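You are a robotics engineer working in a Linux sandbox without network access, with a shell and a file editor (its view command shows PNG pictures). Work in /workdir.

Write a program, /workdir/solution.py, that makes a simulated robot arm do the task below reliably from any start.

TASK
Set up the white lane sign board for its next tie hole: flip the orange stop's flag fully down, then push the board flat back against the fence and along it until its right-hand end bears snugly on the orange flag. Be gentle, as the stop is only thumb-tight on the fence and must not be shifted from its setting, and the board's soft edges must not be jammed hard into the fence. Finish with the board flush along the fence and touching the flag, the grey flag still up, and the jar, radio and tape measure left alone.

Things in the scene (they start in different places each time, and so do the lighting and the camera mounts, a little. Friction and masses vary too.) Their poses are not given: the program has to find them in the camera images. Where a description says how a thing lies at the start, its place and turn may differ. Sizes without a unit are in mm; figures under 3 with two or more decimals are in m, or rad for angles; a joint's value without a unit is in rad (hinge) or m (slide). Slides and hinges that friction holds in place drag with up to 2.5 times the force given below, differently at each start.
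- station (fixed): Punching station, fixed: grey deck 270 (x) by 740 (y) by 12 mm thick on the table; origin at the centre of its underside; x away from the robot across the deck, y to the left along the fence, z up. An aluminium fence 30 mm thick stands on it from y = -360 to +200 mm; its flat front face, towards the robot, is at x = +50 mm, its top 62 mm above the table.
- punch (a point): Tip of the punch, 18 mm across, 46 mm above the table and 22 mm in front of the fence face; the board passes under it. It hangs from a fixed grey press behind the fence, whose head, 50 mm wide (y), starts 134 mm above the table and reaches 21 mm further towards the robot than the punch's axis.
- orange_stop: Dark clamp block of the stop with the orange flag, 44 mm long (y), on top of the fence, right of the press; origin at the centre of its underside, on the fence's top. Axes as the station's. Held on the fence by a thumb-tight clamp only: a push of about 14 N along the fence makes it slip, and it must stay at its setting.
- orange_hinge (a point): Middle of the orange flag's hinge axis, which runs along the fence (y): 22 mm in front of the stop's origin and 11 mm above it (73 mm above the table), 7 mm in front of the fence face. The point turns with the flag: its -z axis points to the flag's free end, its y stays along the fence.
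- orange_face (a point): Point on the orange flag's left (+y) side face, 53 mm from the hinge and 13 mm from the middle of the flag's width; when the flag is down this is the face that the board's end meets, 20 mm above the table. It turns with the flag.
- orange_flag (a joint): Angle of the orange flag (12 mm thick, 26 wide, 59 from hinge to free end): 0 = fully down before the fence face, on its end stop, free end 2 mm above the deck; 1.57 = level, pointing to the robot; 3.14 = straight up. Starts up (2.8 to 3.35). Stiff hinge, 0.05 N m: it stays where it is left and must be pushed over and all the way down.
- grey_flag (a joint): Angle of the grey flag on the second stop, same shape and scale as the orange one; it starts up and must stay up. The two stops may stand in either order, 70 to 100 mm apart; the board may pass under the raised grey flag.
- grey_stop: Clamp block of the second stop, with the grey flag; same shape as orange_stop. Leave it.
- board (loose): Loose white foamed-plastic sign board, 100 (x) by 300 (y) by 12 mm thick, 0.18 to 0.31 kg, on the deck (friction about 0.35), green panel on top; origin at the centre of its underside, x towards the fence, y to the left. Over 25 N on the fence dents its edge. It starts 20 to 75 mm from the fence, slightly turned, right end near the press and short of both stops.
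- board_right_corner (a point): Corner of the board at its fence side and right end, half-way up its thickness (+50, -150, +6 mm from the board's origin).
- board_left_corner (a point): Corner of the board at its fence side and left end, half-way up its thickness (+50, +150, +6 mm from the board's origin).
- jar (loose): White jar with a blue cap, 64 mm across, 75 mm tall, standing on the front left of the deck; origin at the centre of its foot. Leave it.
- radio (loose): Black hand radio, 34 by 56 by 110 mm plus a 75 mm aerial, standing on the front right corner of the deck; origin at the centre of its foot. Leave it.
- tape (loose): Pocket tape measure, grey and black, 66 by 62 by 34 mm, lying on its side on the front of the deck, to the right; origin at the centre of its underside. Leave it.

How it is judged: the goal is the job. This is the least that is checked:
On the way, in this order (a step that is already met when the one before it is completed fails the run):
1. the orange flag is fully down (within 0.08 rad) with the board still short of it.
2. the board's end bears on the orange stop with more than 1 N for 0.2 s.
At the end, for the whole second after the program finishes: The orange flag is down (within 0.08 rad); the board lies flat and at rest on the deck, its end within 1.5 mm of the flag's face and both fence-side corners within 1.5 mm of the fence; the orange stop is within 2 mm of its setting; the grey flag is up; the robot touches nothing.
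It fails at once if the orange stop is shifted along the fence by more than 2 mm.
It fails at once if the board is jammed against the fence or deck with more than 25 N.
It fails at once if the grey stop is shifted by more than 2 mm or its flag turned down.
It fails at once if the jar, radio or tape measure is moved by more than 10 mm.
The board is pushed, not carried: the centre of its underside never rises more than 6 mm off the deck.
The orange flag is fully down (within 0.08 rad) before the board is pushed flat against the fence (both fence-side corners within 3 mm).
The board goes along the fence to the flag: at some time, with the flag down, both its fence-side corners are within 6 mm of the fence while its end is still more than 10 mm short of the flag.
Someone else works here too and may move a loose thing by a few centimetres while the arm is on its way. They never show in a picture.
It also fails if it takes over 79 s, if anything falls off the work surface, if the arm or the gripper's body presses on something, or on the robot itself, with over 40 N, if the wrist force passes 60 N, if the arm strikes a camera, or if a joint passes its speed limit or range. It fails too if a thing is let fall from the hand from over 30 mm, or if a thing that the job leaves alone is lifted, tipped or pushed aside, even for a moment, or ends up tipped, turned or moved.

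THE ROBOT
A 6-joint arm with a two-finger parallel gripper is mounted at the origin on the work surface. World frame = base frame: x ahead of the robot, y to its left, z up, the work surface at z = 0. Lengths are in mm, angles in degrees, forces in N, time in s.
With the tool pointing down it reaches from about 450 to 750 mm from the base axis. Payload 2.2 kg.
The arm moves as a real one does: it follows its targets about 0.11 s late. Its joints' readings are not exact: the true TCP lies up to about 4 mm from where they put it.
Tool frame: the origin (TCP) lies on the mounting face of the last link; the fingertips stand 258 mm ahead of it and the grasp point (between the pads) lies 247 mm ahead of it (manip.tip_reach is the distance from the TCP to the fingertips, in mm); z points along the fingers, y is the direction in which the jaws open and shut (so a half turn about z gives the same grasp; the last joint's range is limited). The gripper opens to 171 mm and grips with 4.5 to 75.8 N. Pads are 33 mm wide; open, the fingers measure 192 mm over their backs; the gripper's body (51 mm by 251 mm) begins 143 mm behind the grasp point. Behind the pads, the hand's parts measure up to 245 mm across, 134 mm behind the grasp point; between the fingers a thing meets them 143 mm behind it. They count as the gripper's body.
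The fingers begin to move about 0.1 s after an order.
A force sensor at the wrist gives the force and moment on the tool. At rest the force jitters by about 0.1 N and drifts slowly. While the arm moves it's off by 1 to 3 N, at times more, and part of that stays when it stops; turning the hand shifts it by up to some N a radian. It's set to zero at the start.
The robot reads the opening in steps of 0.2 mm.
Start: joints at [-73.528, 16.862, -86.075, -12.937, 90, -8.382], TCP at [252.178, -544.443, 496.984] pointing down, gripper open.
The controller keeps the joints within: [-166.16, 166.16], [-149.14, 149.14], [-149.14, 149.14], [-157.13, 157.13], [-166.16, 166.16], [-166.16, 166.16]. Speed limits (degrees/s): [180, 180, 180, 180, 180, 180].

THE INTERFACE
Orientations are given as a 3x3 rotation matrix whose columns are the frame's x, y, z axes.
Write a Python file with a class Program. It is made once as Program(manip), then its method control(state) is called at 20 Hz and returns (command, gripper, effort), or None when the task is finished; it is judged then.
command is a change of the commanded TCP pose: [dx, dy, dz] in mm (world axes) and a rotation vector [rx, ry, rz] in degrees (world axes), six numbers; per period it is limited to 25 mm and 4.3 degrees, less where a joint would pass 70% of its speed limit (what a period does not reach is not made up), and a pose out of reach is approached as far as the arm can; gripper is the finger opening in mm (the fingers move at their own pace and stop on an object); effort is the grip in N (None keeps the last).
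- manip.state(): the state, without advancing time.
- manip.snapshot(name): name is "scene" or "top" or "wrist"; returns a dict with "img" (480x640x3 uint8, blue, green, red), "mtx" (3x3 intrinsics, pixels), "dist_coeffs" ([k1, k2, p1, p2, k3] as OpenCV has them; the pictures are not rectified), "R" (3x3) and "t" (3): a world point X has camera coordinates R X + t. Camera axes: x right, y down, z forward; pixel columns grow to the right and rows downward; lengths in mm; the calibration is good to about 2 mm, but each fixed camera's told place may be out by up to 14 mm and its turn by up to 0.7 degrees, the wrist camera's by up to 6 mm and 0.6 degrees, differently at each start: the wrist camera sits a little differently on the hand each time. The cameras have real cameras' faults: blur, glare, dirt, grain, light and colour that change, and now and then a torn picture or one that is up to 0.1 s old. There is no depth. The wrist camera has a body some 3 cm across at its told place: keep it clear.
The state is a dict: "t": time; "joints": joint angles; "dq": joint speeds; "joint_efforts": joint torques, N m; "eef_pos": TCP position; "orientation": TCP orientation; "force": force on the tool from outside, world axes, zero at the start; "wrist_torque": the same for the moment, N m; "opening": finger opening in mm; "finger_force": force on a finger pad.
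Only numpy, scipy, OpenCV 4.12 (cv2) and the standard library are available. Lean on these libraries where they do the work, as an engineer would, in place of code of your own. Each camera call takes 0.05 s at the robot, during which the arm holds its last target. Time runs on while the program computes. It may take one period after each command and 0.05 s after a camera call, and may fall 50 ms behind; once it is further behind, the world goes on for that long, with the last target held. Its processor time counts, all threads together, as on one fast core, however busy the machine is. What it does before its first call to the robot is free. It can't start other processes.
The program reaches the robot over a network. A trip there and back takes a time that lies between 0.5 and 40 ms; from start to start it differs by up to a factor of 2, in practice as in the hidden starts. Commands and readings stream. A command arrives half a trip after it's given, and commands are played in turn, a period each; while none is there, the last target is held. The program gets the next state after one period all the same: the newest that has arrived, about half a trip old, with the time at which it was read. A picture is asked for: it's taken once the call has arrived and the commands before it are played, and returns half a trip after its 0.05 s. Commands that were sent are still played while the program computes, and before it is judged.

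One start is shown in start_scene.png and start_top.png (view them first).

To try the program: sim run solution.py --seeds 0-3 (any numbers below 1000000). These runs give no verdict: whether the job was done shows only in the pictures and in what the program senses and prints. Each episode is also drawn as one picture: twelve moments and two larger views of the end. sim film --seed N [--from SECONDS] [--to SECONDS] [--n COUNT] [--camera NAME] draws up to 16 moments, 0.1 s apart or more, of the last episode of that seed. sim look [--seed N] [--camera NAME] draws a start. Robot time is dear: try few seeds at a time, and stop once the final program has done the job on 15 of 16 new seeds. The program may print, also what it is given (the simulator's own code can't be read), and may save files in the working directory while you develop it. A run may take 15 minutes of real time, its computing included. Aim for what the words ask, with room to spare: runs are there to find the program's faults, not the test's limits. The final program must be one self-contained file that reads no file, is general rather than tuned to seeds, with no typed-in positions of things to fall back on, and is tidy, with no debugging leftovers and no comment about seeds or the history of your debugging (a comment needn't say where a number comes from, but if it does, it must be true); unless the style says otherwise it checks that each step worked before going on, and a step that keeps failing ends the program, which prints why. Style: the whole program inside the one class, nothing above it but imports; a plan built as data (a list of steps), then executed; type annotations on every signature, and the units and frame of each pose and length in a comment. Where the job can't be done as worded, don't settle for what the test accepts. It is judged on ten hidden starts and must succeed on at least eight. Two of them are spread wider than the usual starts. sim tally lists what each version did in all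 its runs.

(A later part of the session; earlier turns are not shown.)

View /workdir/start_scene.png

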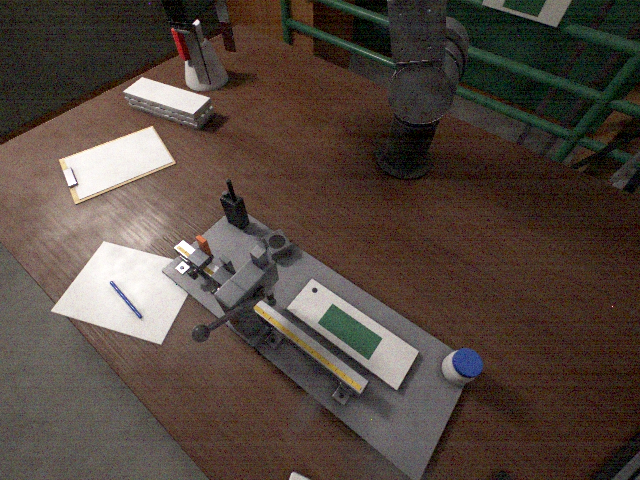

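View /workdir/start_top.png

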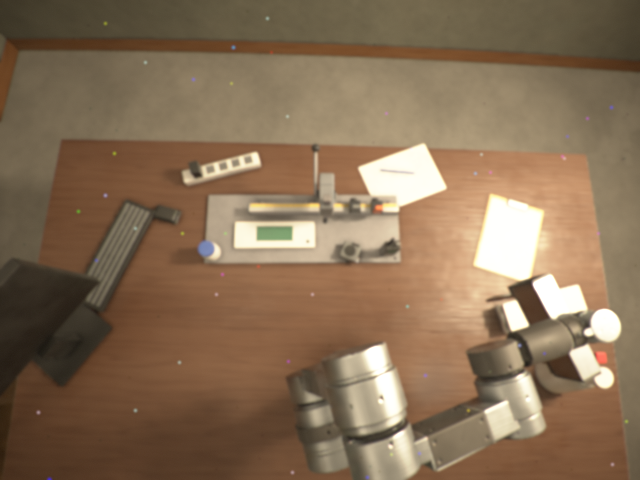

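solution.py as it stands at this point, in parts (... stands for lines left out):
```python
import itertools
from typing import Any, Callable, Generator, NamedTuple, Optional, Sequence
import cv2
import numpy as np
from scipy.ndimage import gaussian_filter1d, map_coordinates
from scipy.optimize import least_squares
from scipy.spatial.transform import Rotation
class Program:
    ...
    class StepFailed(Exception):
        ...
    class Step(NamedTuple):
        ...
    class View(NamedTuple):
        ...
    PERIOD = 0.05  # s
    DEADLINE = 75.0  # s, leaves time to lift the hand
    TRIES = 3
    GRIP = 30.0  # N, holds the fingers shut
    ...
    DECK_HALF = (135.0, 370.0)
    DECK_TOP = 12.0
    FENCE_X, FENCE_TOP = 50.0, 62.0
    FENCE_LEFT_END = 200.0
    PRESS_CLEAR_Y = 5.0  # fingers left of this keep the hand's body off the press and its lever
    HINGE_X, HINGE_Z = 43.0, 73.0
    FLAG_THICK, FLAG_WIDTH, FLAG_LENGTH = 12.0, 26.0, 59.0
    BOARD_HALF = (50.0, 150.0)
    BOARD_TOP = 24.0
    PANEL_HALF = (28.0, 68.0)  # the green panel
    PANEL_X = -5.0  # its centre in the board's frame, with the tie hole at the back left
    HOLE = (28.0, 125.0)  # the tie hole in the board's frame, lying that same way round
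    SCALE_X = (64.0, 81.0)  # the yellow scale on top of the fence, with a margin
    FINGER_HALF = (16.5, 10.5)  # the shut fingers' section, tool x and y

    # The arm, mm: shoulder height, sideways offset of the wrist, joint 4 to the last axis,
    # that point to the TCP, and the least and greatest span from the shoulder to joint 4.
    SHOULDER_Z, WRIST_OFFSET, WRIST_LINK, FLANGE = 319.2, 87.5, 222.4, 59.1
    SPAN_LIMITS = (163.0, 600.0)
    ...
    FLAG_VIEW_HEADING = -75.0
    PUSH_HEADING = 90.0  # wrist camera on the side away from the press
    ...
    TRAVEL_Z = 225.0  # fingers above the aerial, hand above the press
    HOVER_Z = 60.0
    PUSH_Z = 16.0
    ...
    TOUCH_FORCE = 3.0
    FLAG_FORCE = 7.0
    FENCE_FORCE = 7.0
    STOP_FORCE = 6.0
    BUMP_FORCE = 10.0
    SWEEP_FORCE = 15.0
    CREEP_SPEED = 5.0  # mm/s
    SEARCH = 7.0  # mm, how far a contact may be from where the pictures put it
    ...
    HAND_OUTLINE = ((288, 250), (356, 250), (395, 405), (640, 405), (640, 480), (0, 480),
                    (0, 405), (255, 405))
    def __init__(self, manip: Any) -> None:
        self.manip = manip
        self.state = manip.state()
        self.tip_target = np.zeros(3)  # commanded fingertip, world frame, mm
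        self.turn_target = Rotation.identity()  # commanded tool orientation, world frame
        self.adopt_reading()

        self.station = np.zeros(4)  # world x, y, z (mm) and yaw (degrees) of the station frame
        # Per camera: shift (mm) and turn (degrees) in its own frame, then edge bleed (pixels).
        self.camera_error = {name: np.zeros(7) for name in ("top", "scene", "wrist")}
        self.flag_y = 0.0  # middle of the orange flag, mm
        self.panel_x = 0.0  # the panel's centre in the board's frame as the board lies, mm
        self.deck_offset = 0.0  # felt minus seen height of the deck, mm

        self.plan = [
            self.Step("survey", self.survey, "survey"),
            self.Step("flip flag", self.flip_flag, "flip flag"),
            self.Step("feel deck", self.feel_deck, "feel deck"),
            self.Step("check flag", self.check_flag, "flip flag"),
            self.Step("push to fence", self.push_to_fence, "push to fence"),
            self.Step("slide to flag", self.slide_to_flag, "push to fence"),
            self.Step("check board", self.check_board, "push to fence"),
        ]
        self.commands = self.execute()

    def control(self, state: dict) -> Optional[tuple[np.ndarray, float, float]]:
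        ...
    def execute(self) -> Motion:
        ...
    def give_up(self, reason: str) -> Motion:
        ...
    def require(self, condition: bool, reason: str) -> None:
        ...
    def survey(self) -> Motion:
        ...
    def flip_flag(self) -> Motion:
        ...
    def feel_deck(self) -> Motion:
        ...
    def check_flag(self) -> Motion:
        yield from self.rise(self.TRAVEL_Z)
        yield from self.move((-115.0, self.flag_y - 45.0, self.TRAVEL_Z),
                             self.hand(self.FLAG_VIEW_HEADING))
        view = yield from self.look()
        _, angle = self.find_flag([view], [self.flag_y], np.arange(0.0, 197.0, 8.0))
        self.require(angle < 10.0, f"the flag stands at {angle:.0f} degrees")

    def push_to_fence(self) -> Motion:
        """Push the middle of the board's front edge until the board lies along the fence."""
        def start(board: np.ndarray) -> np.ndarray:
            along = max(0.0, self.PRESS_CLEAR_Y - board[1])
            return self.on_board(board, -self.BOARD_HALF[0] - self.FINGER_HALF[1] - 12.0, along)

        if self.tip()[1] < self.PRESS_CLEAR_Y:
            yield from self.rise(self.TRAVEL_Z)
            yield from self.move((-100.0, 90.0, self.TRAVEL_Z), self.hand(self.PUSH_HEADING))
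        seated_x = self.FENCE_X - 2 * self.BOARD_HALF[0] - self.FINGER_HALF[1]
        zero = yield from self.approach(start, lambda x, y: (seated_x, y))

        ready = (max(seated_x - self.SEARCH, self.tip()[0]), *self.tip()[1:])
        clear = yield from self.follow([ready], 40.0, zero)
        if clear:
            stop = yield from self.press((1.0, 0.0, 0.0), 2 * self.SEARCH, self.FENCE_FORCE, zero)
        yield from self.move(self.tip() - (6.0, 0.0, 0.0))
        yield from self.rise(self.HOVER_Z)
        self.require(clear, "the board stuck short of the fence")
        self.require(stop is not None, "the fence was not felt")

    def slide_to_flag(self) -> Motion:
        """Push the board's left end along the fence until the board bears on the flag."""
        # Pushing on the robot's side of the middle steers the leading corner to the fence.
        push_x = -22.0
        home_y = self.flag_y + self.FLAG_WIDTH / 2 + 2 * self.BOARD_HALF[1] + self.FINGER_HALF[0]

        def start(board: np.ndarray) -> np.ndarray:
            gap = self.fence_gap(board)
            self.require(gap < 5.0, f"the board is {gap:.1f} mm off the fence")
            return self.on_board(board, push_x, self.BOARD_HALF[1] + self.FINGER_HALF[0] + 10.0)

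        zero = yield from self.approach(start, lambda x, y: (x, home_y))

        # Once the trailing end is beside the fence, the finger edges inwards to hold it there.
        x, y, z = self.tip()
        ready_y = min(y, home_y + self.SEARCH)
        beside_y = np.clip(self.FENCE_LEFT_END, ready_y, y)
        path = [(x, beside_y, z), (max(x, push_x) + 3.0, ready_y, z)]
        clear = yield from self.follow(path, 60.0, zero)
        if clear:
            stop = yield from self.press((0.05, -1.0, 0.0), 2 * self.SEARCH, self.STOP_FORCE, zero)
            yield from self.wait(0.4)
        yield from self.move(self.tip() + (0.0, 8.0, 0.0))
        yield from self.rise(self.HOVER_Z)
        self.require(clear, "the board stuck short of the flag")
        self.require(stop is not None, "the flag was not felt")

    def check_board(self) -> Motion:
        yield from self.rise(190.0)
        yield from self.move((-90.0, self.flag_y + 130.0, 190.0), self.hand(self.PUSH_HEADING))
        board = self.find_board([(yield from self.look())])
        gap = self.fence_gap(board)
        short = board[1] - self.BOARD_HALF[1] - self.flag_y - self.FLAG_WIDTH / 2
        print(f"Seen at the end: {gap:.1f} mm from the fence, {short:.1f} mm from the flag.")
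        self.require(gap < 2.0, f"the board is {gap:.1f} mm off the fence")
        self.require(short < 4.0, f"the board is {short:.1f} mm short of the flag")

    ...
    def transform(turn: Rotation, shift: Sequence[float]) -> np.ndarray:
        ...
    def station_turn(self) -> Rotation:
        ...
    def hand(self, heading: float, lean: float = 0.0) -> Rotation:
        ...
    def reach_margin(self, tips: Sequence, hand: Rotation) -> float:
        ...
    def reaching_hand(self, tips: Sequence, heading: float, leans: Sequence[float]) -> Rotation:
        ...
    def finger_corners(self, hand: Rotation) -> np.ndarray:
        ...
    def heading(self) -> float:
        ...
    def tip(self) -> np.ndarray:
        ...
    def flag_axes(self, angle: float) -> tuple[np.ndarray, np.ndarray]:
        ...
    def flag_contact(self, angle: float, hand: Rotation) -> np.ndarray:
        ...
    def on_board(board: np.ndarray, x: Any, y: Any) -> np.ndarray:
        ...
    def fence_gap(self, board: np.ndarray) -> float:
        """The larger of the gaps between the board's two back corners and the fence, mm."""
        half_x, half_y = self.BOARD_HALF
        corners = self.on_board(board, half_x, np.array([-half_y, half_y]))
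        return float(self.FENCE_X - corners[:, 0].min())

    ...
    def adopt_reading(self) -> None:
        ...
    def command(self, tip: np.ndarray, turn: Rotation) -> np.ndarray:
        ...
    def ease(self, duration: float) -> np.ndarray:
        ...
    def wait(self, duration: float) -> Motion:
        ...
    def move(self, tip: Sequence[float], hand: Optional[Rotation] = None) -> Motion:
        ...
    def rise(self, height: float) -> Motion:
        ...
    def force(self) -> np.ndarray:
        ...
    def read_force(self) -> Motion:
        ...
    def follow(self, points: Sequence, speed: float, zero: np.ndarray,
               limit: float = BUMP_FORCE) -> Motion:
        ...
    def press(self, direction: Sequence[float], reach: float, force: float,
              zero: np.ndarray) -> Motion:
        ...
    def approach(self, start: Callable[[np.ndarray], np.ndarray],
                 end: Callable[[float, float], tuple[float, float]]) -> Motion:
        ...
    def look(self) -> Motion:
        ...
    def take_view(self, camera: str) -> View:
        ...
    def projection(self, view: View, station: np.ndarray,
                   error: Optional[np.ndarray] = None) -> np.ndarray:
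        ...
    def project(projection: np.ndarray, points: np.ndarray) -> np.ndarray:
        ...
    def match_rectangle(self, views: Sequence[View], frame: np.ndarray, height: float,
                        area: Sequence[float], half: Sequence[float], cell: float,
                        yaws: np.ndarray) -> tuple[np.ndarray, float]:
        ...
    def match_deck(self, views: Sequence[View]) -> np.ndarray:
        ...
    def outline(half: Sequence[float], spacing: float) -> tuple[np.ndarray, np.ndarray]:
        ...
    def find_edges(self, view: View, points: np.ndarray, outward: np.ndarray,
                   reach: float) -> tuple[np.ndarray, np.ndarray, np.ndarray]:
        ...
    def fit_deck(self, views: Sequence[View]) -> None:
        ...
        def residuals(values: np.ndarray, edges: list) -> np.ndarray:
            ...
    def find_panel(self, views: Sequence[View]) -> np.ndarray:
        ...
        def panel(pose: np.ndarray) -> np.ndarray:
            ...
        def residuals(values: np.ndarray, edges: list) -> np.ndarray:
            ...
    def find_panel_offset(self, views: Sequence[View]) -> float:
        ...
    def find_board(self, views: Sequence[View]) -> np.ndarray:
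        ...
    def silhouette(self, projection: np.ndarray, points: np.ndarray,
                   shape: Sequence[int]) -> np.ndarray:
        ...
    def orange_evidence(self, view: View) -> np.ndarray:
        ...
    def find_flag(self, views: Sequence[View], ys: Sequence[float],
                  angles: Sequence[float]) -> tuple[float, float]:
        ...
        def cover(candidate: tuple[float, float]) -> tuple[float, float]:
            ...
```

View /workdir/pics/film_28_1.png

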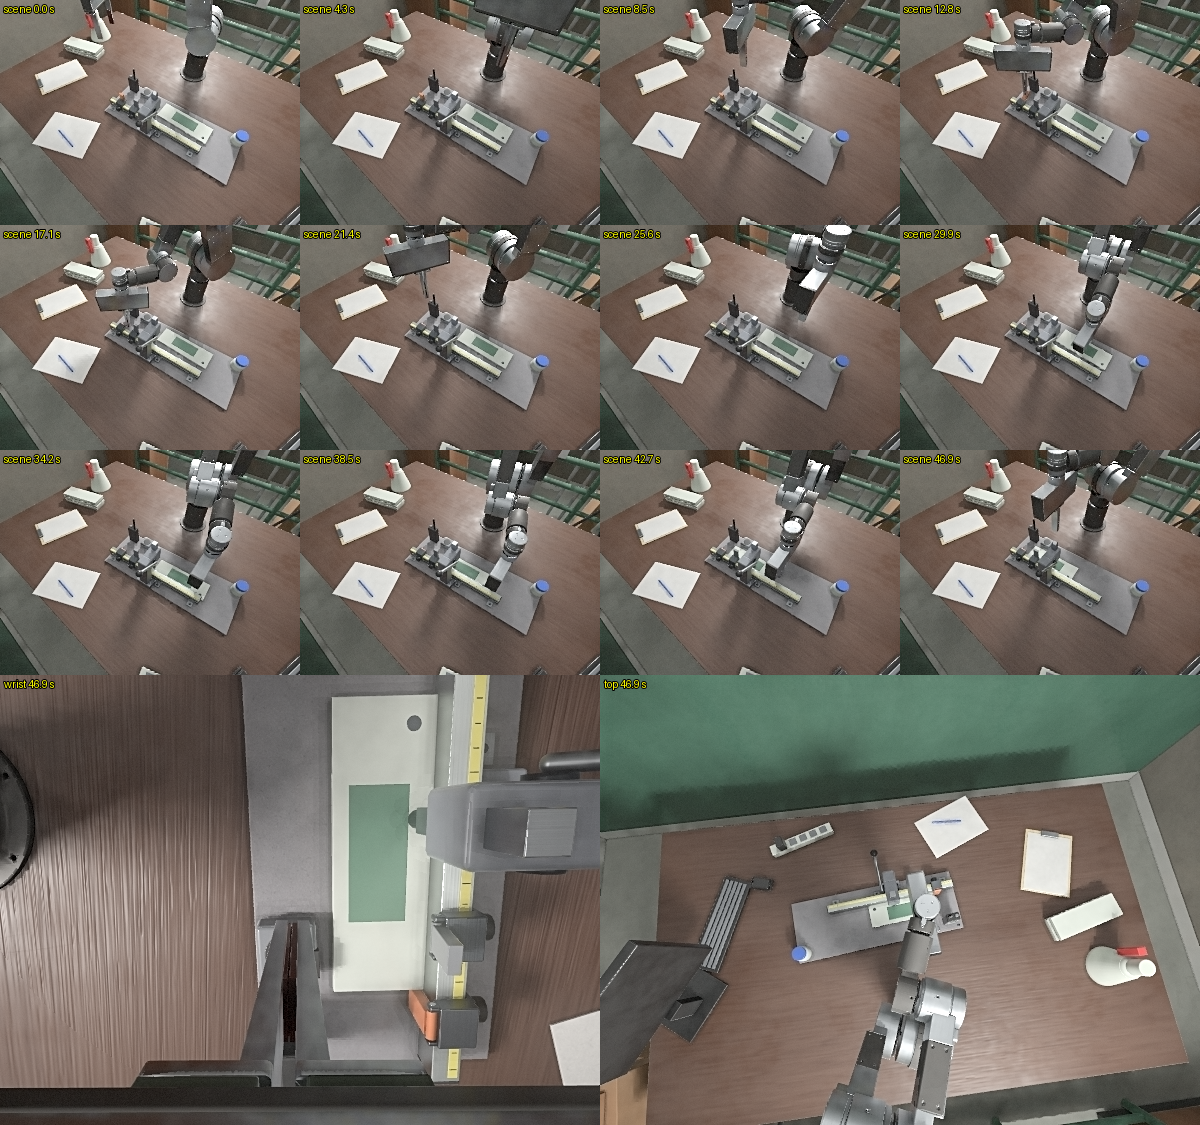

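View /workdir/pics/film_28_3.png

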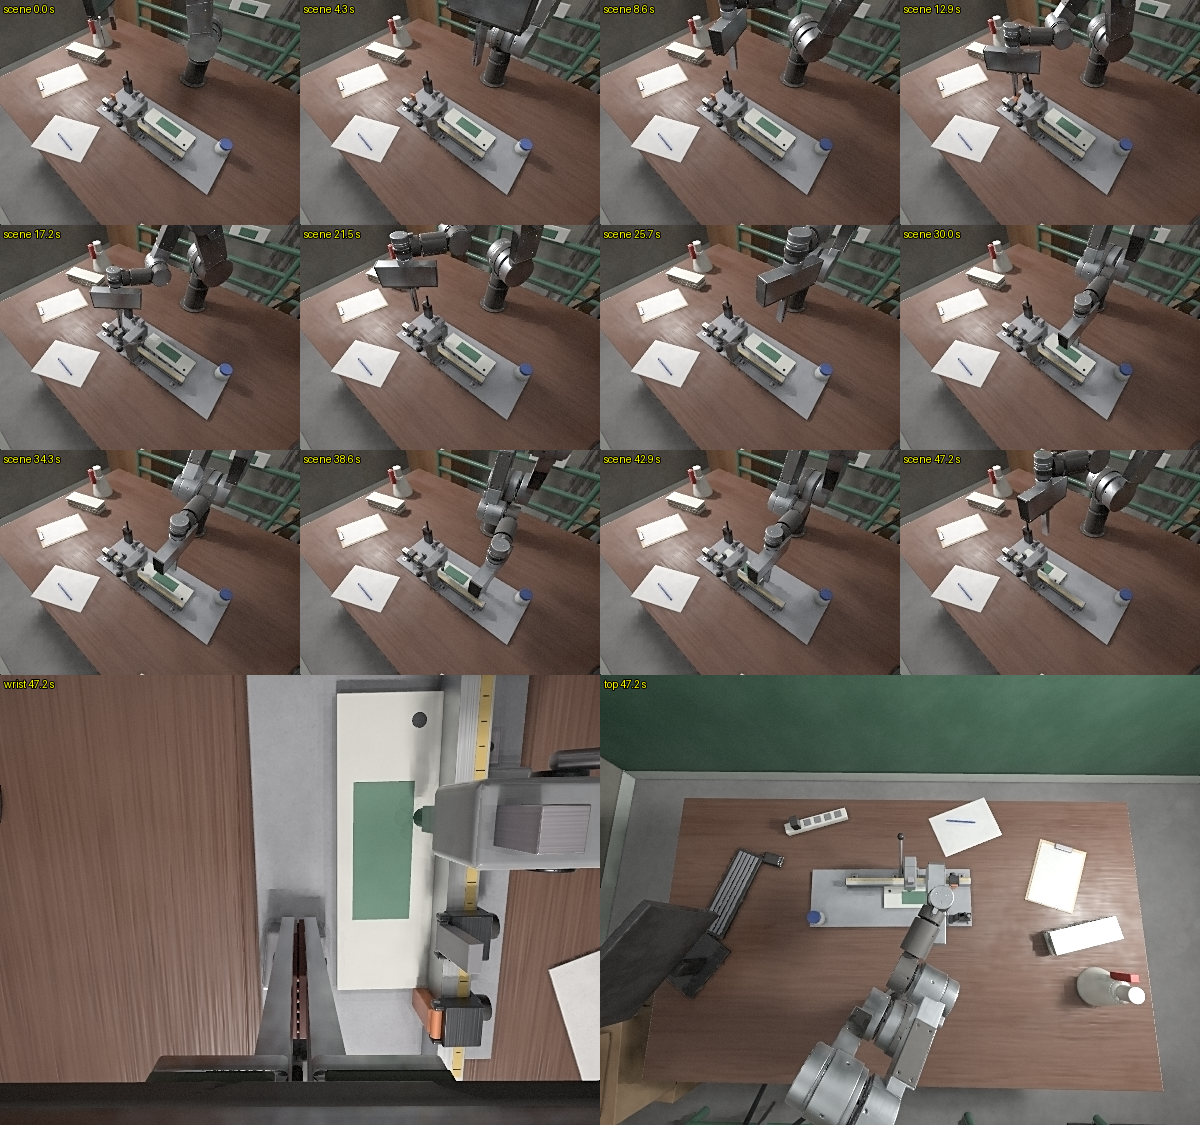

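```bash
cd /workdir; python3 - <<'E'
exec(open('dev/lib.py').read())
o=[cv2.resize(cv2.imread(f'pics/film_28_{s}.png')[950:1070,320:500],None,fx=3.55,fy=4,interpolation=cv2.INTER_CUBIC)[:480,:639] for s in (1,2,3)]
o=[cv2.resize(x,(640,480)) for x in o]
import itertools
for f in ['data/run_219461570.pkl','data/run_219454413.pkl','data/run_219448913.pkl']:
    D,P,V,I=load(f); v=V[7]; im=cv2.undistort(I[7]['img'],I[7]['mtx'],I[7]['dist_coeffs'])
    pr=P.projection(v,P.station); c=np.int32(P.project(pr,np.array([[43,P.flag_y,45]]))[0])
    big=cv2.resize(im[c[1]-40:c[1]+40,c[0]-53:c[0]+54],None,fx=6,fy=6,interpolation=cv2.INTER_CUBIC)[:,:640]
    for p in itertools.product((37,49),(P.flag_y-13,P.flag_y+13),(14,73)):
        u=(P.project(pr,np.array([p]))[0]-c+[53,40]+.5)*6; cv2.circle(big,tuple(np.int32(u)),3,(0,255,0),-1)
    o.append(big)
sheet(o)
E
```

View /workdir/pics/show.png

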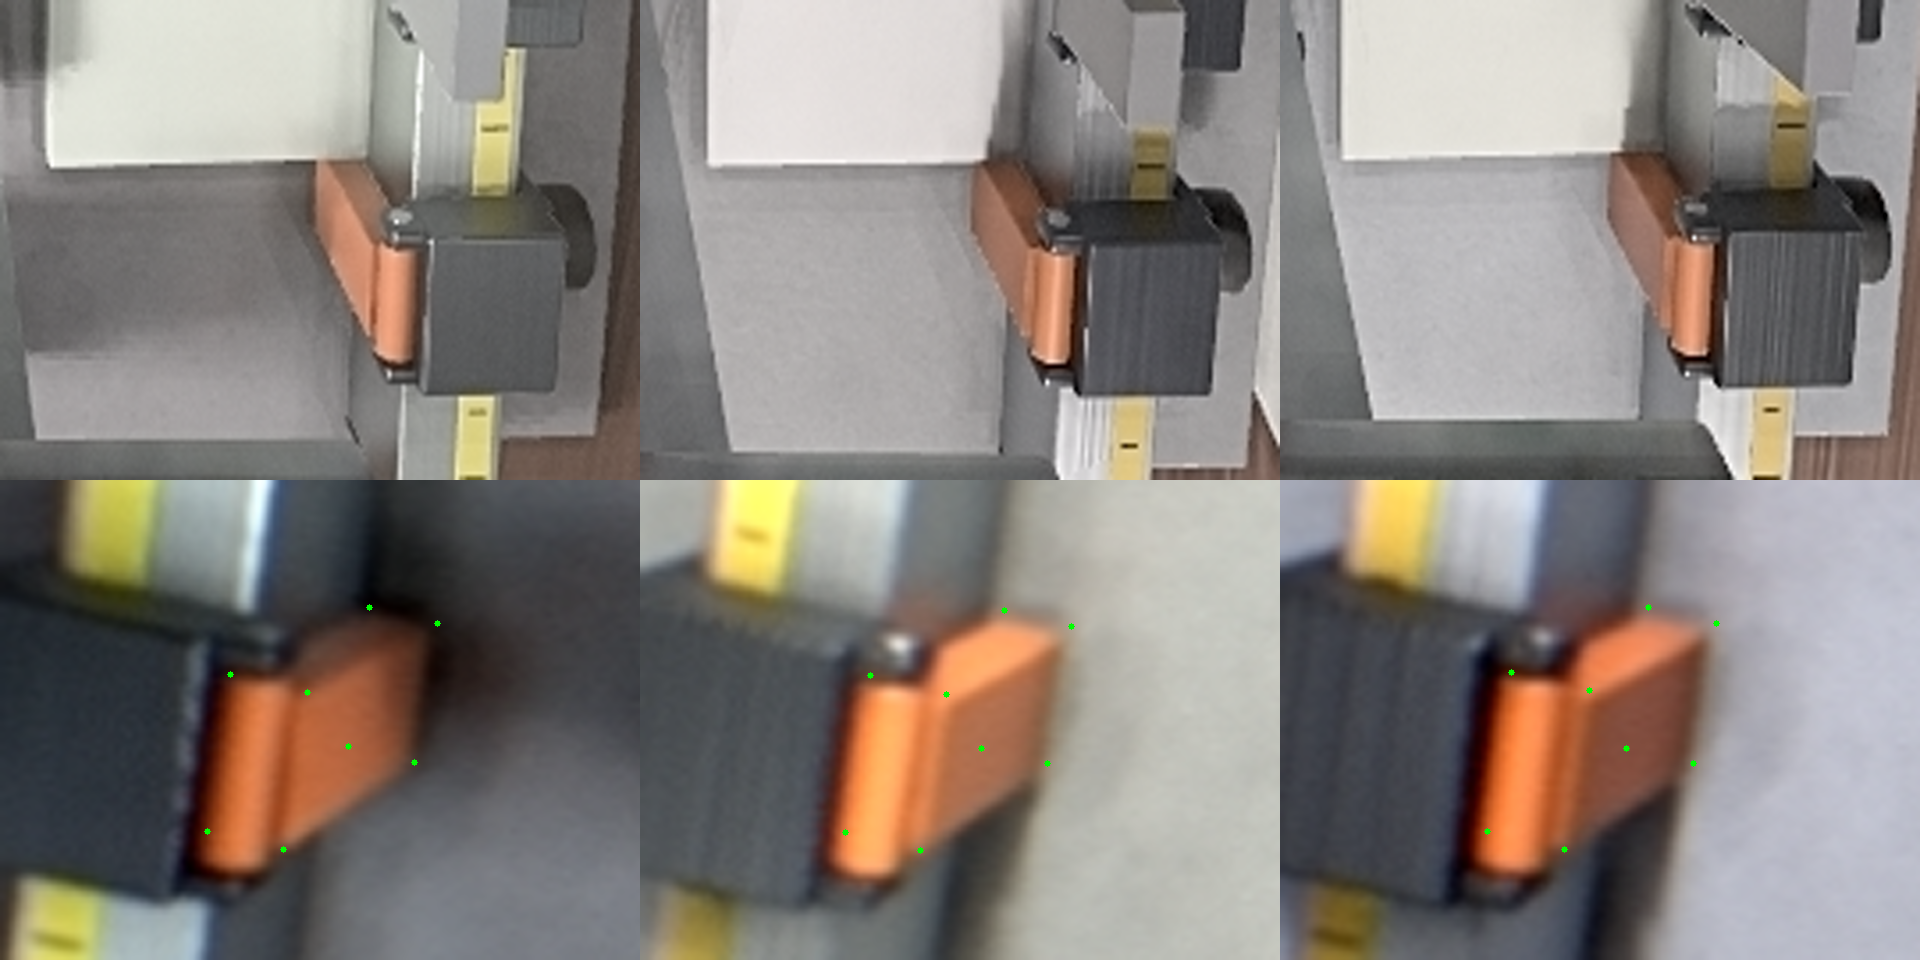

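```bash
cd /workdir; python3 - <<'E'
s=open('solution.py').read()
def rep(a,b):
    global s
    assert s.count(a)==1,a
    s=s.replace(a,b)
rep("PANEL_X = -5.0","PANEL_X = -4.0")
rep("HOLE = (28.0, 125.0)","HOLE = (28.0, 125.0)")
rep("angle < 10.0","angle < 20.0")
rep('''seen height of the deck, mm
''','''seen height of the deck, mm
        self.seated_x = 0.0  # the board's x as seen when it was pressed to the fence, mm
''')
rep('''            self.Step("slide to flag"''','''            self.Step("check seat", self.check_seat, "push to fence"),
            self.Step("slide to flag"''')
rep('''    def slide_to_flag(''','''    def check_seat(self) -> Motion:
        """See that the board lies along the fence, and remember how that looks."""
        board = self.find_board([(yield from self.look())])
        offset = board[0] + self.BOARD_HALF[0] - self.FENCE_X
        self.require(abs(offset) < 4.0 and abs(board[2]) < 1.0,
                     f"the board lies {-offset:.1f} mm off the fence at {board[2]:.1f} degrees")
        self.seated_x = board[0]

    def slide_to_flag(''')
rep("return float(self.FENCE_X - corners[:, 0].min())","return float(self.seated_x + half_x - corners[:, 0].min())")
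rep("self.require(gap < 2.0","self.require(gap < 1.5")
rep("short < 4.0","short < 5.0")
rep('''        seated_x = self.FENCE_X - 2 * self.BOARD_HALF[0] - self.FINGER_HALF[1]
        zero = yield from self.approach(start, lambda x, y: (seated_x, y))
''','''        home_x = self.FENCE_X - 2 * self.BOARD_HALF[0] - self.FINGER_HALF[1]
        zero = yield from self.approach(start, lambda x, y: (home_x, y))
''')
rep("max(seated_x - self.SEARCH","max(home_x - self.SEARCH")
open('solution.py','w').write(s)
E
python3 dev/mk.py; sim run dev/t.py --seeds 8,9,11,13
```

```text
seed 8: ran (45.37 s, 1.88 s of it while the program computed)
  peaks (forces smoothed over 0.04 s; joint_speed as a share of its limit): {'wrist_N': 10.81, 'joint_speed': 0.38}
  printed:
    0.0 STEP survey
    0.0 deck (array([506., -20.,   2.]), 0.0610932894051075)
    3.6 deck (array([500., -26.,   4.]), 0.06343427300453186)
    9.0 station [501.58 -22.02  -0.25   2.84] [-5.13  0.65  2.2  -0.27  0.63 -0.73  1.19] [ -1.12   5.19 -11.55  -0.04  -0.53   0.01  -0.53]
    9.0 flag [-195.  170.]
    9.0 panel_x -4.0
    9.0 STEP flip flag
    15.7 press [  26.73 -197.66   31.  ] err 1.1 F [-9.28  1.35  2.82]
    16.0 STEP feel deck
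    19.5 press [  -0.   -195.     10.71] err 1.3 F [-2.45  1.98  6.65]
    19.5 STEP check flag
    21.6 flag [-194.    2.]
    21.6 STEP push to fence
    24.9 board [-49.31  69.99   1.  ] 0.064 gap 51.94
    26.5 board [-48.87  70.37   0.96] 0.07 gap 51.39
    31.2 press [-60.29  69.15  16.53] err 0.2 F [-8.28 -0.4   6.7 ]
    31.9 STEP check seat
    32.5 board [ 1.27 69.45  0.28] 0.069 gap -0.53
    32.5 STEP slide to flag
    33.2 board [ 1.1 69.4  0.2] 0.067 gap 0.69
    34.9 board [ 1.51 69.49 -0.09] 0.034 gap -0.01
    40.4 press [-16.81 133.48  14.71] err 1.0 F [-2.18  6.04  2.15]
    41.5 STEP check board
    43.7 board [  0.57 -30.47   0.14] 0.069 gap 1.07
    Seen at the end: 1.1 mm from the fence, 1.5 mm from the flag.
    Done: the flag is down and the board is flush and against it.
    joints [ -73.53  -21.2  -139.14  -75.41   88.47 -117.13] [ 15.74  35.95 -86.66  17.24  96.27  60.88]
    data/run_219646007.pkl
seed 9: ran (46.17 s, 1.82 s of it while the program computed)
  peaks (forces smoothed over 0.04 s; joint_speed as a share of its limit): {'wrist_N': 11.2, 'joint_speed': 0.48}
  printed:
    0.0 STEP survey
    0.0 deck (array([476., 118.,   4.]), 0.06326436251401901)
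    4.0 deck (array([476., 106.,   4.]), 0.03943696618080139)
    9.4 station [475.22 108.93  -0.15   2.68] [-1.29  0.42  1.36  0.22  0.63 -1.07  1.08] [ 6.34 -0.23 -2.96  0.03  0.26 -0.72 -0.45]
    9.4 flag [-187.  190.]
    9.4 panel_x -4.0
    9.4 STEP flip flag
    16.0 press [  27.61 -187.     31.  ] err 1.0 F [-8.38  0.91  4.54]
    16.3 STEP feel deck
    19.9 press [  -0.   -187.     10.86] err 1.1 F [-3.65  1.46  8.27]
    19.9 STEP check flag
    22.0 flag [-186.    2.]
    22.0 STEP push to fence
    25.3 board [-53.14  64.62  -2.11] 0.052 gap 58.69
    27.1 board [-52.24  64.71  -1.94] 0.06 gap 57.35
    32.0 press [-60.42  67.17  16.68] err 0.1 F [-8.65 -1.64  7.53]
    32.7 STEP check seat
    33.3 board [ 1.34 65.95  0.03] 0.065 gap -1.25
    33.3 STEP slide to flag
    34.0 board [ 1.4  65.86  0.06] 0.056 gap 0.09
    35.8 board [ 0.9  65.81  0.13] 0.03 gap 0.77
    41.1 press [-18.11 141.67  14.86] err 0.8 F [-1.01  6.06 -0.74]
    42.2 STEP check board
    44.4 board [  1.24 -22.89  -0.04] 0.065 gap 0.19
    Seen at the end: 0.2 mm from the fence, 1.1 mm from the flag.
    Done: the flag is down and the board is flush and against it.
    joints [ -73.53  -30.   -139.4   -87.56   89.74  -98.56] [ 29.45  35.45 -86.65  18.17  94.2   69.32]
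    data/run_219636689.pkl
seed 11: ran (46.01 s, 1.57 s of it while the program computed)
  peaks (forces smoothed over 0.04 s; joint_speed as a share of its limit): {'wrist_N': 10.17, 'joint_speed': 0.42}
  printed:
    0.0 STEP survey
    0.0 deck (array([572., -44.,  -6.]), 0.04210137575864792)
    3.4 deck (array([566., -56.,  -4.]), 0.06758350878953934)
    8.8 station [575.94 -51.13   0.01  -5.89] [-2.89  3.89  7.95 -0.15  0.9  -0.95  1.47] [-0.63 -1.21  0.43  0.35 -0.07 -0.91 -0.16]
    8.8 flag [-188.  172.]
    8.8 panel_x -4.0
    8.8 STEP flip flag
    15.8 press [  27.22 -188.     31.  ] err 0.6 F [-9.83  1.19  2.52]
    16.1 STEP feel deck
    19.9 press [   0.   -188.     10.18] err 1.8 F [-2.26  1.27  6.85]
    19.9 STEP check flag
    22.0 flag [-184.    2.]
    22.0 STEP push to fence
    25.3 board [-39.52  87.38   2.88] 0.066 gap 47.12
    27.0 board [-39.07  87.2    3.08] 0.066 gap 47.19
    31.8 press [-59.2   83.31  14.18] err 1.3 F [-8.53 -0.5   5.16]
    32.5 STEP check seat
    33.1 board [ 1.44 86.01  0.01] 0.072 gap -1.43
    33.1 STEP slide to flag
    33.8 board [ 1.37 85.62  0.01] 0.068 gap 0.10
    35.6 board [ 0.76 84.24  0.12] 0.033 gap 1.02
    41.0 press [-18.32 142.36  14.18] err -0.9 F [-0.74  6.34  0.12]
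    42.1 STEP check board
    44.3 board [  1.91 -21.59  -0.01] 0.077 gap -0.44
    Seen at the end: -0.4 mm from the fence, 3.4 mm from the flag.
    Done: the flag is down and the board is flush and against it.
    joints [ -73.53  -11.65 -132.17  -70.6    89.76 -106.07] [ 11.97  41.53 -78.65  14.77  94.68  65.81]
    data/run_219629649.pkl
seed 13: ran (49.12 s, 1.76 s of it while the program computed)
  peaks (forces smoothed over 0.04 s; joint_speed as a share of its limit): {'wrist_N': 9.73, 'joint_speed': 0.49}
  printed:
    0.0 STEP survey
    0.0 deck (array([572.,  82.,  -4.]), 0.05350419506430626)
    4.0 deck (array([578.,  64.,  -2.]), 0.07279711216688156)
    9.4 station [577.02  71.6   -0.04  -3.17] [-0.97  1.32  1.02  0.27  0.75 -0.91  1.32] [ 9.11 -2.05 -0.44  0.08 -0.13 -0.08 -0.1 ]
    9.4 flag [-270.  178.]
    9.4 panel_x 4.0
    9.4 STEP flip flag
    16.7 press [  20.03 -273.47   31.  ] err 2.1 F [-8.96  0.82  2.78]
    17.0 STEP feel deck
    20.7 press [   0.   -270.     10.49] err 1.5 F [-3.12  1.59  7.15]
    20.7 STEP check flag
    23.3 flag [-270.    2.]
    23.3 STEP push to fence
    26.6 board [-60.59  71.83  -1.95] 0.065 gap 65.72
    28.3 board [-59.92  72.22  -1.83] 0.07 gap 64.73
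    33.6 press [-59.38  74.53  14.49] err 1.1 F [-8.07 -1.42  5.19]
    34.3 STEP check seat
    34.9 board [ 1.4  73.62  0.13] 0.071 gap -1.06
    34.9 STEP slide to flag
    35.5 board [ 1.38 73.56  0.08] 0.067 gap 0.23
    37.2 board [ 0.46 73.42  0.08] 0.034 gap 1.16
    44.2 press [-18.37  57.85  14.49] err 1.7 F [-0.79  6.08 -0.48]
    45.3 STEP check board
    47.5 board [   1.76 -106.89    0.03] 0.062 gap -0.28
    Seen at the end: -0.3 mm from the fence, 0.1 mm from the flag.
    Done: the flag is down and the board is flush and against it.
    joints [ -73.53  -17.67 -132.42  -72.74   89.74 -104.74] [ 21.91  45.9  -77.59  14.71  94.67 117.29]
    data/run_219637835.pkl
seed 8 drawn, picture: /workdir/pics/film_32_8.png
seed 9 drawn, picture: /workdir/pics/film_32_9.png
seed 11 drawn, picture: /workdir/pics/film_32_11.png
seed 13 drawn, picture: /workdir/pics/film_32_13.png
4 run
```

```bash
cd /workdir; cat > dev/cmp.py <<'E'
exec(open('dev/lib.py').read())
out=[]
for f in sys.argv[1:]:
    D,P,V,I=load(f)
    sc=[i for i,v in enumerate(V) if v.camera=='scene']
    print(f,P.station,'panel t0',P.find_panel([V[0]]),'survey',P.find_panel(V[3:5]),'push',P.find_panel(V[8:10]))
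    g=np.array([[0,-1.5,170],[-1.5,0,450],[0,0,40],[0,0,1.]])
    o=[cv2.warpPerspective(I[i]['img'],P.projection(V[i],P.station)@g,(600,240),flags=cv2.INTER_LINEAR|cv2.WARP_INVERSE_MAP) for i in (sc[0],sc[2],sc[-1])]
    out+=o
sheet(out,3)
E
python3 dev/cmp.py data/run_*; sim film --seed 8 --from 10.5 --to 20 --n 8 --camera scene
```

View /workdir/pics/show.png

View /workdir/pics/film_32_8.png

```text
data/run_219448913.pkl [484.8   49.92  -0.21   0.44] panel t0 [-34.28  47.46  -2.8 ] survey [-35.56  46.22  -2.94] push [-35.29  47.48  -2.82]
data/run_219454413.pkl [623.68  32.87  -0.04  -5.09] panel t0 [-47.96  99.13  -1.57] survey [-47.76  98.46  -1.09] push [-47.41  99.27  -1.13]
data/run_219461570.pkl [446.38 104.55  -0.29   4.58] panel t0 [-52.16  65.43  -2.87] survey [-52.54  64.65  -2.72] push [-52.93  66.05  -2.64]
data/run_219629649.pkl [575.94 -51.13   0.01  -5.89] panel t0 [-43.54  86.81   2.89] survey [-44.05  85.86   2.97] push [-43.52  87.17   2.88]
data/run_219636689.pkl [475.22 108.93  -0.15   2.68] panel t0 [-56.08  65.07  -1.8 ] survey [-57.17  64.12  -2.02] push [-57.13  64.76  -2.11]
data/run_219637835.pkl [577.02  71.6   -0.04  -3.17] panel t0 [-56.41  72.33  -1.93] survey [-56.97  71.2   -1.95] push [-56.59  71.69  -1.95]
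data/run_219646007.pkl [501.58 -22.02  -0.25   2.84] panel t0 [-51.39  70.36   0.97] survey [-53.16  69.12   0.89] push [-53.31  69.92   1.  ]
picture: /workdir/pics/part_1_8.png
```

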